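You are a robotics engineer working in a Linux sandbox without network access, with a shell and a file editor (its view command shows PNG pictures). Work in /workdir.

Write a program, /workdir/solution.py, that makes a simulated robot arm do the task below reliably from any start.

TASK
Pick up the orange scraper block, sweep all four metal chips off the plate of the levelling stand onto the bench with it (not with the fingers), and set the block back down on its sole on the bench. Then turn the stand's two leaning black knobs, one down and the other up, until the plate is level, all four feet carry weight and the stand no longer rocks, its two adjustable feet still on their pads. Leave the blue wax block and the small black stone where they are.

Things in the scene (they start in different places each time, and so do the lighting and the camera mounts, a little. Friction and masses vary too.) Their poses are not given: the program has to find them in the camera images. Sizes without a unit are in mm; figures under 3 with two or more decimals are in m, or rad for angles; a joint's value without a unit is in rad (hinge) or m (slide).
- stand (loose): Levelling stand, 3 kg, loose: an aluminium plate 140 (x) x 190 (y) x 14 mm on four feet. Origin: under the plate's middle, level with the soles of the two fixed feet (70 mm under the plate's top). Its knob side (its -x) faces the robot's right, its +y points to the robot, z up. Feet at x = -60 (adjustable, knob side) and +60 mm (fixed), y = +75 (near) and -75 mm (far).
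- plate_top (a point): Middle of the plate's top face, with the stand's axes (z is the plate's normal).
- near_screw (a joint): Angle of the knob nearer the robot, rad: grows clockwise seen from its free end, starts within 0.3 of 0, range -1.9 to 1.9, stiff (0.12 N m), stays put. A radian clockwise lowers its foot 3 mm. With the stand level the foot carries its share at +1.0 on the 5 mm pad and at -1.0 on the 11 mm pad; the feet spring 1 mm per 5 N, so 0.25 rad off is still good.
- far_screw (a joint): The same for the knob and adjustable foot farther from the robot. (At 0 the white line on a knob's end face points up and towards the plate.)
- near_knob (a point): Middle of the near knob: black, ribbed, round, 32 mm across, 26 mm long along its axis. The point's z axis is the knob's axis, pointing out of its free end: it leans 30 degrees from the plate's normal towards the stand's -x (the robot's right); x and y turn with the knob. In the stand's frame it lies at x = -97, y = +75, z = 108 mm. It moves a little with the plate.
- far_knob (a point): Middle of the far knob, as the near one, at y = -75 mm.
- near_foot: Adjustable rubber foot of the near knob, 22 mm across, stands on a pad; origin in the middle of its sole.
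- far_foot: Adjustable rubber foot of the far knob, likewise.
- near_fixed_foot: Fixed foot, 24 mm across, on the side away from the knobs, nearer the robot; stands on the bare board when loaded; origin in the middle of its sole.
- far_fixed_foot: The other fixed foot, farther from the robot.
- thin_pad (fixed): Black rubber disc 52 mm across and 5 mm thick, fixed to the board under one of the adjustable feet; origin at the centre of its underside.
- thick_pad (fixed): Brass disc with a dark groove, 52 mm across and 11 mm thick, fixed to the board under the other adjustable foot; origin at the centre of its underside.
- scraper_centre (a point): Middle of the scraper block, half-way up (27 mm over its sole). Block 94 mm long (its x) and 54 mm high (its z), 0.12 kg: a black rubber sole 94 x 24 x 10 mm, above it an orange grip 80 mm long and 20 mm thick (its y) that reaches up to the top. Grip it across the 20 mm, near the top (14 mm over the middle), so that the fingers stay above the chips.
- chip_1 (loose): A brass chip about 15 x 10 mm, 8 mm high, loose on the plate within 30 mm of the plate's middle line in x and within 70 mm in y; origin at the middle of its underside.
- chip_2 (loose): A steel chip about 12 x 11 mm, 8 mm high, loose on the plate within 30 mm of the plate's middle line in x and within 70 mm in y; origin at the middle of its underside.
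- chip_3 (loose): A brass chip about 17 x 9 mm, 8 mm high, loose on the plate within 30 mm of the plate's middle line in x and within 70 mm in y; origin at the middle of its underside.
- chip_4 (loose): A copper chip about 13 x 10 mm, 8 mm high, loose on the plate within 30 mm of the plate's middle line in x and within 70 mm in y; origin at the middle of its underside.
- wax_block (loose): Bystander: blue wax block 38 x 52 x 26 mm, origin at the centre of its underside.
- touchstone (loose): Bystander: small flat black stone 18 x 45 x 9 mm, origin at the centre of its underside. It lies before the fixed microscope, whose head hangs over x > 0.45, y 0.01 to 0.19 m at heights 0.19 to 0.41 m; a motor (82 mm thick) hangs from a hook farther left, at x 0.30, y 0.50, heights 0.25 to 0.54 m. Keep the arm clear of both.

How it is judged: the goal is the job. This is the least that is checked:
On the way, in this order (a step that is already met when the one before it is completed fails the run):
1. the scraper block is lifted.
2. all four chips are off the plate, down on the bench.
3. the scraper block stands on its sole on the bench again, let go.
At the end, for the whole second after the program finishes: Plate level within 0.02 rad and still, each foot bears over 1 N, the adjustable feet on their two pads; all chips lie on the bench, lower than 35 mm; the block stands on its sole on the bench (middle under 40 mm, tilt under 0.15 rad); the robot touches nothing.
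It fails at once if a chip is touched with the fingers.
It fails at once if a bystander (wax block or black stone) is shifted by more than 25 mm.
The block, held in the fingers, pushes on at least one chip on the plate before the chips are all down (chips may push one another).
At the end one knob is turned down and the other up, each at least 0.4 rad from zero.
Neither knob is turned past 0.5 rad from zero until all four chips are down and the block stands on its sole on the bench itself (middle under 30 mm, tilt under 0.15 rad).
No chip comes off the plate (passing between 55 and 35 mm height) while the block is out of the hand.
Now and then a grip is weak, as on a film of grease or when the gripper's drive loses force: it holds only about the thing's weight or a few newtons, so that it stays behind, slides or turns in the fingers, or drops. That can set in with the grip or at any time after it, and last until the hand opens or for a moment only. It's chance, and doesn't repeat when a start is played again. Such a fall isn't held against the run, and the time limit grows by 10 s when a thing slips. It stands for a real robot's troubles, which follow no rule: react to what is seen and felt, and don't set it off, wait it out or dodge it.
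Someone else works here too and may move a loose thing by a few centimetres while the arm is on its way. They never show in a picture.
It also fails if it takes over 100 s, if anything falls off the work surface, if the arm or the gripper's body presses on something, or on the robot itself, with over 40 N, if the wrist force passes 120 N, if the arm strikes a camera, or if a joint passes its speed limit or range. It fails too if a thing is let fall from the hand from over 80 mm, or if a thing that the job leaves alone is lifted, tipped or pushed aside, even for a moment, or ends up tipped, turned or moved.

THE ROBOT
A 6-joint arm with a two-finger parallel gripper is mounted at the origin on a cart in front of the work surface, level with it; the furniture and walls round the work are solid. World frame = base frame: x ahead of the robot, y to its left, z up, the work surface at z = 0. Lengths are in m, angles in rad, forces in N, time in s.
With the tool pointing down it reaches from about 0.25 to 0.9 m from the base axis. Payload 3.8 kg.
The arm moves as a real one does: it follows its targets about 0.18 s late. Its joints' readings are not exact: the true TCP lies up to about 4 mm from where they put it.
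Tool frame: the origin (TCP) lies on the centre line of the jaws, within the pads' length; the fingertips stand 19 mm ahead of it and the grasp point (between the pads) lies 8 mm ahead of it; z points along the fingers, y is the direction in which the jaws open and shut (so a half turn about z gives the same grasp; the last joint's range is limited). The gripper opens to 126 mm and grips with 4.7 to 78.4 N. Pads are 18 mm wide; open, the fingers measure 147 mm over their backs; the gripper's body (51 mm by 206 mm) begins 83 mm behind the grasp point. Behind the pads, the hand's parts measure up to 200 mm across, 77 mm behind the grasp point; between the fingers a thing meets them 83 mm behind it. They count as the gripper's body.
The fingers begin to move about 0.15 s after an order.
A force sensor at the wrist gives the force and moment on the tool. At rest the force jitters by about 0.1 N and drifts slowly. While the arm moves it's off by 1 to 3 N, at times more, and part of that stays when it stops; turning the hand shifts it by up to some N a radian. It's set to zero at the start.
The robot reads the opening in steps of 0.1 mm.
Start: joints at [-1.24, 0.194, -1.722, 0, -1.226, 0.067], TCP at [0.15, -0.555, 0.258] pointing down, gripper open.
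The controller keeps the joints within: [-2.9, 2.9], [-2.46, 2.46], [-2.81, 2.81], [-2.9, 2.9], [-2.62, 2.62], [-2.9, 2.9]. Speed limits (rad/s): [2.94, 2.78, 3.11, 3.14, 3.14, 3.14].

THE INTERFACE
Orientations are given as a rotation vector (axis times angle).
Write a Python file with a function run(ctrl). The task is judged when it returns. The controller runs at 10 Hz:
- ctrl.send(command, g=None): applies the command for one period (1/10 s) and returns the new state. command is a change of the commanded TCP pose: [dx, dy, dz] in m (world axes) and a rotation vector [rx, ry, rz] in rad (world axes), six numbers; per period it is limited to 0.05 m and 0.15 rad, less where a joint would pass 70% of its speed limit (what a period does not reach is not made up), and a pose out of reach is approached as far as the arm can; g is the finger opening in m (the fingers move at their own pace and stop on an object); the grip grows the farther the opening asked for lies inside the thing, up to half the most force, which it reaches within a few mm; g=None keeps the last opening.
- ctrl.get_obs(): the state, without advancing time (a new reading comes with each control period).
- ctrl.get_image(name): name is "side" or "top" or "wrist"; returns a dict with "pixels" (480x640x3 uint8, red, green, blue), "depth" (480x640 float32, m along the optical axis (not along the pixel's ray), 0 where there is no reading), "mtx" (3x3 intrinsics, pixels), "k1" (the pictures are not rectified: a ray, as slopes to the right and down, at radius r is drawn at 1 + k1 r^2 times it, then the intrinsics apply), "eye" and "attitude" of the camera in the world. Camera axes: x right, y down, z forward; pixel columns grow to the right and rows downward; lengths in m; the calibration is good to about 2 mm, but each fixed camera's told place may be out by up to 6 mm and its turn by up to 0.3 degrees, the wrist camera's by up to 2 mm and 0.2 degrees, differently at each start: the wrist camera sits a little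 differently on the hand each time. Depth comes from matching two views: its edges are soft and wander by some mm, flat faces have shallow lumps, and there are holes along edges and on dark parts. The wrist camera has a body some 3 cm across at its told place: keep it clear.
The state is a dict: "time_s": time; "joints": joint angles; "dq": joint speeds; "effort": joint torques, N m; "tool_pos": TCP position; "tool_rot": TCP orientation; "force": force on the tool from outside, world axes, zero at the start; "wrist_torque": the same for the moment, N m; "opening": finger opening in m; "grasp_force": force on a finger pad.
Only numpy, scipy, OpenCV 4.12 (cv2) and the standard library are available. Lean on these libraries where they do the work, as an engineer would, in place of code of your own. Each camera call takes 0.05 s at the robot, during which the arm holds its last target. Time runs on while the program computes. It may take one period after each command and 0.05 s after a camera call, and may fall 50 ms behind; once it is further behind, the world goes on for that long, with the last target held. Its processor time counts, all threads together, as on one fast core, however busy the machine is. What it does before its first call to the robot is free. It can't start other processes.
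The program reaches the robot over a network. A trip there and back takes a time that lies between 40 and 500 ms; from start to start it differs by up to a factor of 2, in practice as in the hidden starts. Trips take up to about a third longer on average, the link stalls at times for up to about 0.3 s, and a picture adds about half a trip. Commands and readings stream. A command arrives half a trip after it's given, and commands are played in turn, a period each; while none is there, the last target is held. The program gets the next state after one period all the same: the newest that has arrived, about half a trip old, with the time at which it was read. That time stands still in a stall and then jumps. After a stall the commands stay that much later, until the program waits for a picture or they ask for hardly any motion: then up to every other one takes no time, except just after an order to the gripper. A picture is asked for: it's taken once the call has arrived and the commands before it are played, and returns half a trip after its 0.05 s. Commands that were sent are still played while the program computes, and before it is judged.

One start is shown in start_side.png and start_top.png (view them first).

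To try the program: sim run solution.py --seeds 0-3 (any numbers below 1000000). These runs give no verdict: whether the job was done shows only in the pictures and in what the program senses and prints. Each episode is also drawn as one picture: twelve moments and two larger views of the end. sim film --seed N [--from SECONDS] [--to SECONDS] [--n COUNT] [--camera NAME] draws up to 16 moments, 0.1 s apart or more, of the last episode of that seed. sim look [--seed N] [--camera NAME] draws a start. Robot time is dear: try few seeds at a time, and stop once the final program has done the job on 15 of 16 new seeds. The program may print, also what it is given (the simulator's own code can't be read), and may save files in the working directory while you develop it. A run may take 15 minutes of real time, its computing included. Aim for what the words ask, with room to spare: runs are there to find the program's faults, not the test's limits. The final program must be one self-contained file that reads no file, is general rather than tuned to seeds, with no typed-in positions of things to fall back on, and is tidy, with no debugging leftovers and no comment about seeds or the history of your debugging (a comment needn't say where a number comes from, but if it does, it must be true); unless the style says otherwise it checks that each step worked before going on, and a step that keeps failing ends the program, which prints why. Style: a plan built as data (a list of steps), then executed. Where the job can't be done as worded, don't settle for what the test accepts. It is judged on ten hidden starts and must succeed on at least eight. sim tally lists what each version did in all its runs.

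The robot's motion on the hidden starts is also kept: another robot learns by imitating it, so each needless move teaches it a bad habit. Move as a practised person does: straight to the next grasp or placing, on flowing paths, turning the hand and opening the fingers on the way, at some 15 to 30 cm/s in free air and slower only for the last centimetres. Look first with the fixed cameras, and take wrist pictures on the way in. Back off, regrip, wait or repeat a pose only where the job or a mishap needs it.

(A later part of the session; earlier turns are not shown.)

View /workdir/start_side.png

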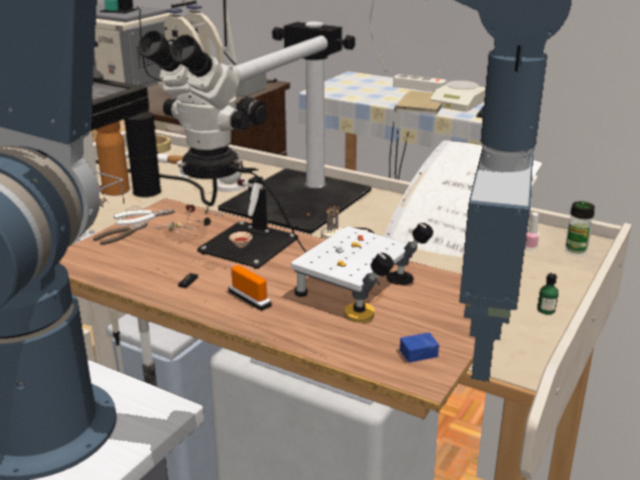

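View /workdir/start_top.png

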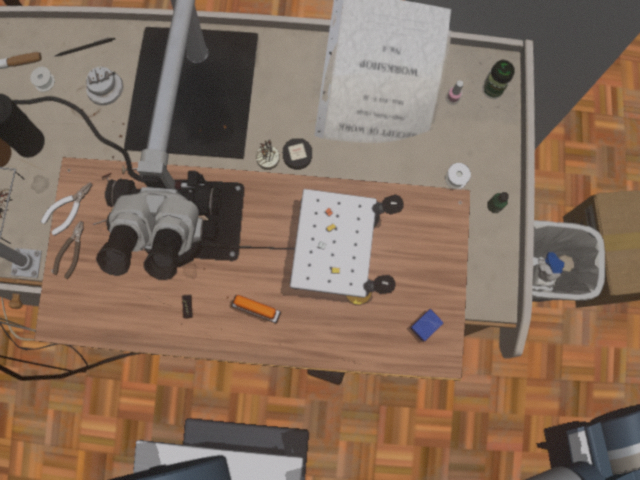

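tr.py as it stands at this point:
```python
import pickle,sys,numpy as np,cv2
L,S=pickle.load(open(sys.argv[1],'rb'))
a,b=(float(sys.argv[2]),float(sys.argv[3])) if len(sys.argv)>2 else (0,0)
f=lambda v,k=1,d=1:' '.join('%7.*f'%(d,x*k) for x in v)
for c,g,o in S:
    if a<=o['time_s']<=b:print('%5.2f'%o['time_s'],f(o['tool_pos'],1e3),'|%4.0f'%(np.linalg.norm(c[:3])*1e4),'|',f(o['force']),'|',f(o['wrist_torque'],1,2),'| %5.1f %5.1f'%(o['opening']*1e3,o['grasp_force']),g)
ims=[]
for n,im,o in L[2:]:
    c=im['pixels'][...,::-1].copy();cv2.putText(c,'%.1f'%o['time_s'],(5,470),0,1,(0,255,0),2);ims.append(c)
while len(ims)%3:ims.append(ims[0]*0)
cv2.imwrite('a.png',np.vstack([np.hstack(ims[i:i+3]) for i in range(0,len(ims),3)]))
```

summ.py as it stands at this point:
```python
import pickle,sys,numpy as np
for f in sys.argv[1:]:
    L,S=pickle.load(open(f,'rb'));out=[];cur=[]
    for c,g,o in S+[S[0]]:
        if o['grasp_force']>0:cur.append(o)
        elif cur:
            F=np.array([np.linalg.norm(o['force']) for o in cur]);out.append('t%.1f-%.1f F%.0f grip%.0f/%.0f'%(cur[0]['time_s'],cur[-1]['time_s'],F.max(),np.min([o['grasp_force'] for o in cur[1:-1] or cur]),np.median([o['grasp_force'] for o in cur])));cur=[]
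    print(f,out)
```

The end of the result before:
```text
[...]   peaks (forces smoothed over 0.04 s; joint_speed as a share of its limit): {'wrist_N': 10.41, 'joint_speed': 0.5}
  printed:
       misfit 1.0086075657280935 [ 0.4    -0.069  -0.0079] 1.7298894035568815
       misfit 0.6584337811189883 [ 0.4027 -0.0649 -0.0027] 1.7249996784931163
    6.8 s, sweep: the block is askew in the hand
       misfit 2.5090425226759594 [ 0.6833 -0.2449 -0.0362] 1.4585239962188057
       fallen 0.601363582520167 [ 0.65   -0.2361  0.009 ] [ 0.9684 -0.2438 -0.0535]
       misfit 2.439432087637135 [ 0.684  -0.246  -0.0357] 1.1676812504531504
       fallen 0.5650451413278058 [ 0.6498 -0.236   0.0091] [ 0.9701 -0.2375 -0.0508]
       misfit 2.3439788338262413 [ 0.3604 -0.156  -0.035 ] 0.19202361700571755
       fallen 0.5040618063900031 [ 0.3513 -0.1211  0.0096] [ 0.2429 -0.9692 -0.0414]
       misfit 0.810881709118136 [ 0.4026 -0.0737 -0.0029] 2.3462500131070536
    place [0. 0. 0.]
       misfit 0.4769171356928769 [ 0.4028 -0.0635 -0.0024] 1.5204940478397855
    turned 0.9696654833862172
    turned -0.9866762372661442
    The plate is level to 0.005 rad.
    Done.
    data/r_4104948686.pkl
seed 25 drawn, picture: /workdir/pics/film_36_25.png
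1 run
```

```bash
cd /workdir; python tr.py data/r_4026069763.pkl 19.8 21.8 | cut -c1-62,85-; python summ.py data/r_4026069763.pkl; sed -n '1,60p;/^class Arm/,$p' solution.py
```

```text
19.86   376.8  -147.0    27.9 |   0 |    -0.1     0.3     0.1 .00 |  85.0   0.0 0.0
19.96   376.8  -147.2    27.9 |   0 |     0.3     1.3     0.6 .03 |  79.6  39.2 0.0
20.06   376.8  -147.3    27.9 |  84 |     0.7     1.3     0.5 .03 |  79.6  39.2 None
20.17   376.8  -147.4    27.9 | 169 |     0.4     1.1     0.5 .02 |  80.0   8.4 None
20.25   376.7  -147.4    27.9 | 253 |    -0.0     0.5    -1.3 .02 |  80.0   7.9 None
20.37   372.6  -147.2    35.8 | 253 |     0.0    -0.2    -1.8 .03 |  79.8   7.9 None
20.47   369.9  -147.7    52.8 | 253 |    -0.9    -0.1    -0.9 .01 |  66.5   0.0 None
20.57   370.9  -149.0    76.3 | 198 |    -0.1     0.3    -0.6 .02 |  21.5   0.0 None
20.67   372.4  -149.2   101.5 | 125 |     0.5     0.2     1.1 .01 |   2.6   0.0 None
20.77   374.0  -149.3   124.8 |   0 |     1.2    -0.1     1.0 .00 |   0.4   0.0 0.10400000000000001
20.87   375.6  -149.5   143.6 |   0 |    -0.7     0.2    -0.1 .00 |   0.4   0.0 0.10400000000000001
20.97   377.9  -150.4   156.7 |   0 |     0.0    -0.6     1.5 .01 |   3.0   0.0 0.10400000000000001
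21.07   377.6  -149.6   160.5 |   0 |     0.3     0.5     0.7 .01 |  21.2   0.0 0.10400000000000001
21.12   376.9  -149.1   160.4 |   0 |    -0.1     0.5    -0.1 .02 |  32.1   0.0 0.10400000000000001
21.12   376.9  -149.1   160.4 |   0 |    -0.1     0.5    -0.1 .02 |  32.1   0.0 0.10400000000000001
21.36   375.7  -147.8   159.8 |   0 |     0.3    -0.0    -0.4 .01 |  86.4   0.0 0.10400000000000001
21.46   375.8  -147.6   160.3 |   0 |     0.1     0.4    -0.3 .00 | 101.5   0.0 0.056
21.56   375.9  -147.6   160.8 |  65 |     0.1     0.4    -0.1 .01 | 103.6   0.0 None
21.66   376.0  -147.5   161.0 | 131 |     0.3     0.3    -0.3 .00 | 103.6   0.0 None
21.77   374.6  -147.2   162.0 | 131 |     0.2     0.2    -0.7 .01 |  86.6   0.0 None
data/r_4026069763.pkl ['t4.8-6.1 F3 grip39/39', 't11.6-14.8 F4 grip31/31', 't20.0-20.4 F2 grip8/8', 't27.8-31.3 F3 grip39/39', 't35.1-42.7 F7 grip39/39', 't46.5-48.0 F10 grip39/39', 't51.1-52.3 F4 grip39/39']
"""Sweep the chips off the levelling stand with the scraper block, then level the stand.

The job is the list PLAN at the end of this file; run() executes it. Every step checks
its own result and raises Mishap when it went wrong. Poses are 4x4 matrices, units are SI.
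"""
from dataclasses import dataclass
from functools import lru_cache
from typing import Callable

import cv2
import numpy as np
from scipy.ndimage import binary_fill_holes, uniform_filter1d
from scipy.optimize import least_squares
from scipy.spatial.transform import Rotation, Slerp

cv2.setNumThreads(1)

# The stand. Its pose is that of the middle of the plate's top face.
PLATE_HALF = np.array([0.070, 0.095])
PLATE_HEIGHT = 0.070
HOLE_PITCH = np.array([0.040, 0.025])   # grid of holes in the plate, one at its middle
NEAR, FAR = 0.075, -0.075           # y of a knob, its foot and its pad
PAD_X, PAD_RADIUS = -0.060, 0.026
KNOB_X, KNOB_Z, KNOB_LEAN = -0.097, 0.038, np.pi / 6
KNOB_RADIUS, KNOB_HALF_LENGTH = 0.016, 0.013
LINE_START = 0.002                  # radius at which the white line on a knob's face begins
THIN_PAD_ANGLE, THICK_PAD_ANGLE = 1.0, -1.0
KNOB_TOLERANCE, LEVEL_TOLERANCE = 0.12, 0.015
CHIP_COUNT = 4

# The scraper block. Its pose is that of the middle of its sole.
SOLE_HALF = np.array([0.047, 0.012])
BLOCK_HEIGHT, HOLD_HEIGHT = 0.054, 0.041
GRIP_CENTRE, GRIP_HALF = np.array([0, 0, 0.033]), np.array([0.040, 0.010, 0.021])
GRIP_ROUNDING = 0.003

# The hand and how it moves.
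PERIOD = 0.1
GRASP_AHEAD, TIP_AHEAD = 0.008, 0.019
BODY_HALF_WIDTH = 0.0255
HAND_LEAN = 0.48                    # to the right, on the block: keeps the wrist off the microscope
UPRIGHT_HAND_Y = -0.125             # left of this an upright hand's wrist would be at the microscope
LEANING_HAND_Y = 0.03               # and left of this even a leaning hand's
HOVER = 0.070                       # how far short of a grasp the wrist picture is taken
OPENING, SHUT = 0.056, 0.0
FIRM_GRIP = 25.0
FAST, MEDIUM, SLOW, TURN_SPEED = 0.26, 0.12, 0.05, 1.1
CARRY_GAP, SWEEP_GAP = 0.028, 0.003     # between the sole and the plate
CLEAR_HEIGHT = 0.16                 # at which the fingers pass over everything on the board
START_SAG = 0.002                   # the arm dips about this much as it sets off on a stroke
MAX_HAND_ANGLE = 1.45               # about a knob's axis, well within the last joint's range
MAX_CAMERA_SIDE = 2.6               # azimuth from straight away from the base, likewise
BUMP_FORCE, KNOB_FORCE = 12.0, 30.0
YIELD_RATE = 1.2e-5                 # m per N and period by which the hand gives way on a knob
UP = np.array([0.0, 0.0, 1.0])


class Mishap(Exception):
    """A step went wrong. The plan resumes at step `back_to`, by default the same step."""

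class Arm:
    """Keeps the commanded tool pose and streams smooth paths to the controller."""

    def __init__(self, ctrl):
        self.ctrl = ctrl
        image = ctrl.get_image("wrist")
        self.state = ctrl.get_obs()
        self.target = self.tool
        told = pose(image["eye"], image["attitude"])
        self.told_mount = self.mount = np.linalg.inv(self.tool) @ told
        # The flat side of the gripper's body shows how far the camera is from its told place in x.
        view = View(image, told)
        x, y, z = view.coordinates(self.tool)
        side = view.valid & (x < 0.04) & (np.abs(y) < 0.04) & (np.abs(z + 0.1) < 0.015)
        if side.any():
            self.shift_camera([BODY_HALF_WIDTH - np.median(x[side]), 0, 0])

    def shift_camera(self, offset):
        """Correct the wrist camera's place on the hand, along the tool's axes."""
        self.mount = shifted(self.mount, np.clip(offset, -0.003, 0.003))

    @property
    def tool(self):
        return pose(self.state["tool_pos"], self.state["tool_rot"])

    @property
    def force(self):
        return np.asarray(self.state["force"])

    def look(self, name="wrist"):
        """Take a picture, once the hand has so nearly arrived that it will not be blurred."""
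        for _ in range(3):
            if np.linalg.norm(self.tool[:3, 3] - self.target[:3, 3]) > 0.012:
                self.step(self.target)
        image = self.ctrl.get_image(name)
        self.state = self.ctrl.get_obs()
        told = pose(image["eye"], image["attitude"])
        if name != "wrist":
            return View(image, told)
        tool = told @ np.linalg.inv(self.told_mount)
        return View(image, tool @ self.mount, tool, self.state["opening"])

    def step(self, target, opening=None):
        turn = rotvec_of(target @ np.linalg.inv(self.target))
        self.state = self.ctrl.send(np.r_[target[:3, 3] - self.target[:3, 3], turn], opening)
        self.target = target

    def path(self, legs):
        """One pose per period through (pose, speed) legs, with corners and speed changes rounded."""
        knots, times = [self.target], [0.0]
        for goal, speed in legs:
            change = np.linalg.inv(knots[-1]) @ goal
            length, angle = np.linalg.norm(change[:3, 3]), np.linalg.norm(rotvec_of(change))
            times.append(times[-1] + max(length / speed, angle / TURN_SPEED, 1e-3))
            knots.append(goal)
        knots = np.array(knots)
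        count = int(np.ceil(times[-1] / PERIOD))
        clock = np.r_[np.linspace(0, times[-1], count + 1), times[-1]]
        positions = np.transpose([np.interp(clock, times, axis) for axis in knots[:, :3, 3].T])
        positions = uniform_filter1d(positions, 3, axis=0, mode="nearest")
        turns = Slerp(times, Rotation.from_matrix(knots[:, :3, :3]))(clock)
        windows = np.clip(np.arange(len(clock))[:, None] + [-1, 0, 1], 0, len(clock) - 1)
        return [pose(position, turns[window].mean().as_rotvec()) for position, window in zip(positions, windows)]

    def move(self, *legs, opening=None, watch=None):
        """Follow the legs, calling `watch` each period; stop and back away on a bump."""
        rest, trail = self.force, [self.target]
        for target in self.path(legs):
            self.step(target, opening)
            trail.append(target)
            if np.linalg.norm(self.force - rest) > BUMP_FORCE:
                way_back = trail[-2:-8:-1]
                for earlier in way_back + way_back[-1:] * 3:
                    self.step(earlier)
                raise Mishap("the hand bumped into something")
            if watch:
                watch()

    def turn(self, goal, rest):
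        """Turn a gripped knob, giving way to the force beyond `rest` so that the stand stays put."""
        give = np.zeros(3)
        for target in self.path([(goal, SLOW)]) + [goal]:
            push = self.force - rest
            size = np.linalg.norm(push)
            if size > KNOB_FORCE:
                return
            give += YIELD_RATE * push * max(0.0, 1 - 1.5 / max(size, 1e-6))
            self.step(shifted(target, give))

    def grip(self, width):
        """Shut the fingers on a thing of that width; if the grip is wrong, open them again."""
        before = self.state["opening"]
        for _ in range(15):
            self.step(self.target, SHUT)
            opening, force = self.state["opening"], self.state["grasp_force"]
            firm = force > FIRM_GRIP and abs(opening - width) < 0.002
            stalled = abs(opening - before) < 0.0003 and (force > 0.3 or opening < width + 0.002)
            if firm or stalled:
                break
            before = opening
        if abs(opening - width) > 0.004 or force < FIRM_GRIP:
            self.release(width)
            raise Mishap("the grip is weak" if abs(opening - width) <= 0.004 else "the fingers missed")

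    def release(self, width):
        """Open the fingers until they are clear of a thing of that width."""
        for _ in range(15):
            self.step(self.target, opening_for(width))
            if self.state["opening"] > width + 0.004:
                return
        raise Mishap("the fingers do not open")


# ---------------------------------------------------------------- the steps

class Job:
    """The arm and what is known about the scene."""

    def __init__(self, ctrl):
        self.arm = Arm(ctrl)
        self.stand = None
        self.block = None           # the block's pose when last seen out of the hand, None if lost
        self.parked = False         # whether the wrist camera saw it flat on the bench then
        self.home = None            # where on the bench it was picked up
        self.place = None           # where it is to be set down
        self.hold = None            # the tool's pose in the block's frame, while it is held
        self.chips_left = True
        self.goal_angles = {}       # by the knob's y
        self.knob = None            # frame of the knob that the hand is at
        self.knob_angle = None
        self.hand_angle = 0.0       # the hand's clockwise turn about the knobs' axis

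    # Conditions of the plan's steps.

    def holds_block(self):
        return self.hold is not None

    def block_lost(self):
        return not self.holds_block() and self.block is None

    def block_fallen(self):
        return not self.holds_block() and not on_sole(self.block)

    def block_hemmed_in(self):
        """Toppled where the microscope or the stand leaves no room for an upright hand."""
        if not self.block_fallen():
            return False
        middle = to_world(self.block, GRIP_CENTRE)
        beside_stand = middle[2] < 0.05 and box_distance(to_local(self.stand, middle)[:2], PLATE_HALF) < 0.06
        return beside_stand or middle[1] > UPRIGHT_HAND_Y

    def needs_block(self):
        return not self.holds_block() and (self.chips_left or not self.parked)

    def has_chips(self):
        return self.chips_left

    # Keeping track of the block.

    def look_for_block(self, camera="wrist"):
        self.block = find_block(self.arm.look(camera), self.stand)
        self.parked = camera == "wrist" and on_sole(self.block, 0.06) and abs(self.block[2, 3]) < 0.007
        return self.block is not None

    def lose_block(self, reason):
        self.hold = self.block = None
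        raise Mishap(reason, back_to="find block")

    def watch_block(self):
        if self.arm.state["opening"] < 1.5 * GRIP_HALF[1]:
            self.lose_block("the block slipped out of the fingers")

    def look_with_block(self):
        """Take a wrist picture; update how the block sits in the fingers and the stand's pose."""
        view = self.arm.look()
        self.watch_block()
        blob = grip_blob(view, self.stand)
        if blob is None:
            self.lose_block("the block is not seen in the hand")
        block, misfit = fit_block(view, blob, view.tool @ np.linalg.inv(self.hold), [0, 1, 2, 4])
        if misfit > 0.002:
            self.lose_block("the block is askew in the hand")
        # The fingers centre the block, so where it appears across the jaws is the camera's error.
        error = np.array([0, to_local(view.tool, to_world(block, UP * HOLD_HEIGHT))[1], 0])
        self.arm.shift_camera(-error)
        view.camera = view.tool @ self.arm.mount
        self.hold = np.linalg.inv(block) @ view.tool @ pose(error)
        self.stand = fit_stand(view, self.stand)
        print("hold", error[1] * 1e3, (self.hold[:3, 3] - BLOCK_GRASP[:3, 3]) * 1e3, rotvec_of(self.hold @ np.linalg.inv(BLOCK_GRASP))[1], misfit * 1e3, "stand", self.stand[:3, 3], np.rint(find_chips(view, self.stand) * 1e3).tolist())
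        return view

    def over_plate(self, x, y, gap):
        """Tool pose that puts the block's sole across the plate, `gap` above it."""
        return self.stand @ pose([x, y, gap]) @ self.hold

    def carry(self, *legs):
        self.arm.move(*legs, watch=self.watch_block)

    def shift_block(self, width, *legs):
        """Grip a toppled block, carry it along the legs and let go; after a bump, put it back."""
        origin = self.arm.target
        self.arm.grip(width)
        try:
            self.carry(*legs)
        except Mishap:
            if self.block is not None:
                self.arm.move(legs[0], (origin, SLOW))
            raise
        finally:
            self.arm.release(width)


STROKE_START = -PLATE_HALF[1] - 0.007
STROKE_END = PLATE_HALF[1] - SOLE_HALF[1] + 0.006      # the sole's front just past the plate's edge


def survey(job):
    view = job.arm.look("top")
    stand = find_stand(view)
    if stand is None:
        raise Mishap("the stand is not in the top picture")
    job.stand = stand
    if not job.holds_block() and not job.parked:
        job.block = find_block(view, stand)


def find_lost_block(job):
    """Open the hand, clear it from wherever the block fell, and try each camera."""
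    arm = job.arm
    arm.release(2 * GRIP_HALF[1])
    if arm.target[2, 3] < 0.19:
        arm.move((raised_to(arm.target, min(0.2, arm.target[2, 3] + HOVER)), FAST))
    if not any(job.look_for_block(camera) for camera in ("wrist", "side", "top")):
        raise Mishap("no camera shows the block")


def reach_block(job):
    """Bring the open hand over the block and measure its pose from there."""
    arm = job.arm
    if to_world(job.block, GRIP_CENTRE)[1] > LEANING_HAND_Y:
        job.lose_block("the block lies under the microscope, out of safe reach")
    if on_sole(job.block):
        hover = backed(job.block @ BLOCK_GRASP, HOVER)
    else:
        hover = backed(hand_at(to_world(job.block, GRIP_CENTRE), -np.pi / 2, HAND_LEAN), 1.5 * HOVER)
    legs = [(hover, FAST)]
    if np.linalg.norm(hover[:2, 3] - arm.target[:2, 3]) > 0.07 and arm.target[2, 3] < 0.22:
        legs = [(raised_to(arm.target, CLEAR_HEIGHT), FAST), (raised_to(hover, CLEAR_HEIGHT), FAST)] + legs
    arm.move(*legs, opening=OPENING if arm.target[2, 3] > 0.15 else None)
    job.knob, job.hand_angle = None, 0.0
    if not job.look_for_block():
        job.lose_block("the block is not in the wrist picture")
    if job.home is None:
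        job.home = job.block if job.parked else pose([*job.block[:2, 3], 0])


def fallen_grasp(block, height):
    """For a toppled block: the point of its upper face at a height over the sole, and the
    index of the block's level axis across that face."""
    if abs(block[2, 2]) > 0.6:
        raise Mishap("the block lies in a way that the hand cannot right")
    upper = np.argmax(np.abs(block[2, :2]))
    point = np.sign(block[2, upper]) * GRIP_HALF[upper] * np.eye(3)[upper] + UP * height
    return to_world(block, point) + UP * 0.002, 1 - upper


def draw_block_clear(job):
    """Move a toppled block to the free strip in front of the stand."""
    arm, block = job.arm, job.block
    spot, across = fallen_grasp(block, BLOCK_HEIGHT / 2)
    # By the microscope the hand leans, its jaws fore and aft; by the stand they run along the plate's edge.
    lean, jaws = HAND_LEAN, np.array([1.0, 0.0, 0.0])
    if spot[1] < UPRIGHT_HAND_Y:
        lean, jaws = 0.0, job.stand[:3, np.argmin(np.abs(to_local(job.stand, spot)[:2]) - PLATE_HALF)]
    axis, width = max((block[:3, across], 2 * GRIP_HALF[across]), (block[:3, 2], BLOCK_HEIGHT),
                      key=lambda choice: abs(choice[0] @ jaws))
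    side = (np.arctan2(axis[1], axis[0]) + np.pi / 2 + 2.4) % np.pi - 2.4
    grasp = hand_at(spot, side, lean)
    arm.move((raised_to(grasp, 0.1), FAST), (shifted(grasp, UP * 0.04), MEDIUM), (grasp, SLOW),
             opening=opening_for(width))
    goal = to_world(job.stand, [0, PLATE_HALF[1] + 0.085, 0])
    goal = np.r_[goal[0], UPRIGHT_HAND_Y - 0.025, min(spot[2], 2 * GRIP_HALF[1 - across] + 0.004)]
    down = hand_at(goal, 0.25 - np.pi / 2, lean)
    job.shift_block(width, (raised_to(backed(grasp, 0.03), CLEAR_HEIGHT), MEDIUM),
                    (raised_to(down, CLEAR_HEIGHT), FAST), (shifted(down, UP * 0.015), FAST), (down, SLOW))
    arm.move((shifted(down, UP * HOVER), FAST))
    if not job.look_for_block():
        job.lose_block("the block is not where it was laid")
    if job.block_hemmed_in():
        raise Mishap("the block is still hemmed in")


def stand_block_up(job):
    """Take a toppled block from above, swing the hand down sideways and let it go on its sole."""
    arm, block = job.arm, job.block
    spot, across = fallen_grasp(block, 0.038)
    width, above = 2 * GRIP_HALF[across], np.r_[spot[:2], CLEAR_HEIGHT]

    def swing(first, last):
        return [(hand_at(above, side, 0), FAST) for side in np.linspace(first, last, 4)[1:]]

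    # The camera goes on the sole's side; the hand leans the other way, but not towards the microscope.
    bearing, sole_side = np.arctan2(spot[1], spot[0]), np.arctan2(-block[1, 2], -block[0, 2])
    side = bearing + np.clip((sole_side - bearing + np.pi) % (2 * np.pi) - np.pi, -MAX_CAMERA_SIDE, MAX_CAMERA_SIDE)
    grasp = hand_at(spot, side, -0.25 * (1 - max(0.0, block[1, 2])))
    arm.move((raised_to(arm.target, CLEAR_HEIGHT), FAST), *swing(yaw_of(arm.target), side),
             (backed(grasp, 0.04), FAST), (grasp, SLOW), opening=opening_for(width))
    hold = np.linalg.inv(pose(spot, UP * (side - sole_side)) @ pose(-spot) @ block) @ grasp

    # It is let go beside the stand's front corner, the hand leaning to the robot's right and back.
    x, y, _ = to_local(job.stand, job.home[:3, 3])
    place = to_world(job.stand, [np.clip(x, 0.11, 0.14), max(y, 0.145), 0])[:2]
    last_side = -0.75 * np.pi
    final = hand_at(np.r_[place, 0], last_side, 1.1)
    final = shifted(final, UP * rise_to(final @ np.linalg.inv(hold), job.home[2, 3] + 0.002))
    job.shift_block(width, (raised_to(grasp, CLEAR_HEIGHT), FAST), *swing(side, last_side),
                    (hand_at(np.r_[place, 0.14], last_side, 0.6), MEDIUM),
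                    (shifted(final, UP * 0.03), MEDIUM), (final, SLOW))
    hover = backed(hand_at(np.r_[place, HOLD_HEIGHT], -np.pi / 2, HAND_LEAN), HOVER)
    arm.move((shifted(final, UP * 0.05), MEDIUM), (hover, FAST))
    if not job.look_for_block() or not on_sole(job.block):
        job.lose_block("the block did not stay on its sole")


def grip_block(job):
    grasp = job.block @ BLOCK_GRASP
    job.arm.move((backed(grasp, 0.045), 0.7 * FAST), (grasp, MEDIUM), opening=OPENING)
    job.arm.grip(2 * GRIP_HALF[1])
    job.hold = BLOCK_GRASP


def sweep(job):
    """Carry the block to the plate's far edge, then draw the chips over the near edge in one stroke."""
    arm = job.arm
    hover = job.over_plate(0, STROKE_START, CARRY_GAP)
    job.carry((raised_to(arm.target, hover[2, 3]), FAST), (hover, FAST))
    chips = find_chips(job.look_with_block(), job.stand)
    lane, start = 0.0, STROKE_START
    if len(chips) >= CHIP_COUNT or (len(chips) and job.place is not None):
        # Centre the stroke on the chips (all of them, or those a stroke has left), clear of the knobs.
        lane = np.clip((chips[:, 0].min() + min(chips[:, 0].max(), chips[:, 0].min() + 0.07)) / 2, -0.008, 0.045)
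    if len(chips):
        start = min(start, chips[:, 1].min() - SOLE_HALF[1] - 0.016)
    first_gap = SWEEP_GAP + START_SAG
    job.carry((job.over_plate(lane, start, first_gap), 1.6 * SLOW),
              (job.over_plate(lane, start + 0.008, first_gap), SLOW),
              (job.over_plate(lane, 0.02, SWEEP_GAP), MEDIUM),
              (job.over_plate(lane, STROKE_END - 0.04, SWEEP_GAP), MEDIUM),
              (job.over_plate(lane, STROKE_END, SWEEP_GAP), 1.4 * SLOW))
    job.chips_left = False
    if arm.state["grasp_force"] < FIRM_GRIP:
        job.lose_block("the grip has gone weak, so the block is left on the plate for a new one")


def check_plate(job):
    """Lift the block off the plate and see that no chip is left and where the block can go."""
    view_pose = job.over_plate(0, STROKE_END + 0.005, 0.035)
    legs = [(view_pose, 1.3 * MEDIUM)]
    if np.linalg.norm(view_pose[:2, 3] - job.arm.target[:2, 3]) > 0.03:
        legs = [(raised_to(job.arm.target, view_pose[2, 3]), FAST), (view_pose, FAST)]
    job.carry(*legs)
    view = job.look_with_block()
    job.place = clear_place(view, job.stand, job.home)
    print("place", job.place[:3, 3] - job.home[:3, 3])
    job.chips_left = len(find_chips(view, job.stand)) > 0
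    if job.chips_left:
        raise Mishap("chips are left on the plate", back_to="sweep")


def set_block_down(job):
    arm = job.arm
    down = job.place @ BLOCK_GRASP
    down = shifted(down, UP * rise_to(down @ np.linalg.inv(job.hold), job.place[2, 3] - 0.0005))
    job.carry((shifted(down, UP * 0.085), FAST), (shifted(down, UP * 0.012), 0.8 * FAST), (down, SLOW))
    arm.release(2 * GRIP_HALF[1])
    job.hold = None
    if not job.look_for_block() or not job.parked:
        job.lose_block("the block does not stand flat on the bench")


def reach_knob(job, y):
    """Bring the open hand onto the knob's axis, measure the knob, and put the fingers round it."""
    arm = job.arm
    hover = knob_grasp(knob_frame(job.stand, y), job.hand_angle, HOVER)
    clear = backed(arm.target, 0.05)
    if job.knob is None:
        clear = raised_to(clear, 0.125)
    arm.move((clear, FAST), (hover, FAST), opening=OPENING)
    view = arm.look()
    job.stand = fit_stand(view, job.stand)
    if not job.goal_angles:
        job.chips_left = len(find_chips(view, job.stand)) > 0
        if job.chips_left:
            raise Mishap("chips are left on the plate", back_to="reach block")
        near, far = (brass_share(view, job.stand, pad) for pad in (NEAR, FAR))
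        print("brass", near, far)
        if abs(near - far) < 0.2:
            raise Mishap("the brass pad cannot be told from the black one")
        thick = NEAR if near > far else FAR
        job.goal_angles = {thick: THICK_PAD_ANGLE, -thick: THIN_PAD_ANGLE}
    job.knob, job.knob_angle = measure_knob(view, knob_frame(job.stand, y))
    print("knob", to_local(knob_frame(job.stand, y), job.knob[:3, 3]) * 1e3, job.knob_angle)
    arm.move((knob_grasp(job.knob, job.hand_angle, 0.03), 0.7 * FAST), (knob_grasp(job.knob, job.hand_angle), MEDIUM))


def turn_knob(job, y):
    """Turn the knob between the fingers to its goal, let go, and read its white line."""
    arm, goal = job.arm, job.goal_angles[y]
    if job.knob_angle is None:
        job.knob, job.knob_angle = measure_knob(arm.look(), job.knob)
    turn = goal - job.knob_angle
    if abs(turn) < KNOB_TOLERANCE:
        return
    end = np.clip(job.hand_angle + turn, -MAX_HAND_ANGLE, MAX_HAND_ANGLE)
    start = knob_grasp(job.knob, end - turn)
    if not np.allclose(start, arm.target, atol=0.001):
        arm.move((start, SLOW))
    job.hand_angle, rest = end - turn, arm.force
    arm.grip(2 * KNOB_RADIUS)
    job.hand_angle, job.knob_angle = end, None
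    arm.turn(knob_grasp(job.knob, end), rest)
    arm.release(2 * KNOB_RADIUS)
    job.knob, job.knob_angle = measure_knob(arm.look(), job.knob)
    print("turned", job.knob_angle)
    if abs(goal - job.knob_angle) > KNOB_TOLERANCE:
        raise Mishap(f"the knob is at {job.knob_angle:.2f} rad, not {goal:.2f}")


def check_level(job):
    """Draw the hand off the knob and compare the plate's face with the bench."""
    job.arm.move((backed(job.arm.target, HOVER), 0.8 * FAST))
    view = job.arm.look()
    job.stand = fit_stand(view, job.stand)
    tilt = tilt_of(np.linalg.inv(fit_bench(view)) @ job.stand)
    if tilt > LEVEL_TOLERANCE:
        raise Mishap(f"the plate is {tilt:.3f} rad off level")
    print(f"The plate is level to {tilt:.3f} rad.")


# ---------------------------------------------------------------- the plan

@dataclass(frozen=True)
class Step:
    name: str
    action: Callable
    arguments: tuple = ()
    only_if: Callable = lambda job: True
    back_to: str = ""               # where to resume after a mishap; by default at this step
    tries: int = 4


PLAN = [
    Step("survey", survey),
    Step("find block", find_lost_block, only_if=Job.block_lost),
    Step("reach block", reach_block, only_if=Job.needs_block),
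    Step("draw block clear", draw_block_clear, only_if=Job.block_hemmed_in, back_to="reach block", tries=3),
    Step("stand block up", stand_block_up, only_if=Job.block_fallen, back_to="reach block", tries=3),
    Step("grip block", grip_block, only_if=Job.needs_block, back_to="reach block"),
    Step("sweep", sweep, only_if=Job.has_chips),
    Step("check plate", check_plate, only_if=Job.holds_block),
    Step("set block down", set_block_down, only_if=Job.holds_block, back_to="check plate"),
    Step("reach near knob", reach_knob, (NEAR,)),
    Step("turn near knob", turn_knob, (NEAR,)),
    Step("reach far knob", reach_knob, (FAR,)),
    Step("turn far knob", turn_knob, (FAR,)),
    Step("check level", check_level, back_to="reach near knob", tries=2),
]


def run(ctrl):
    job = Job(ctrl)
    names = [step.name for step in PLAN]
    failures = dict.fromkeys(names, 0)
    index = 0
    while index < len(PLAN):
        step = PLAN[index]
        try:
            if step.only_if(job):
                step.action(job, *step.arguments)
            index += 1
        except Mishap as mishap:
            failures[step.name] += 1
            print(f"{job.arm.state['time_s']:.1f} s, {step.name}: {mishap}")
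            if failures[step.name] >= step.tries:
                print(f"Stopping: the step '{step.name}' has failed {step.tries} times.")
                return
            index = names.index(mishap.back_to or step.back_to or step.name)
    print("Done.")
```

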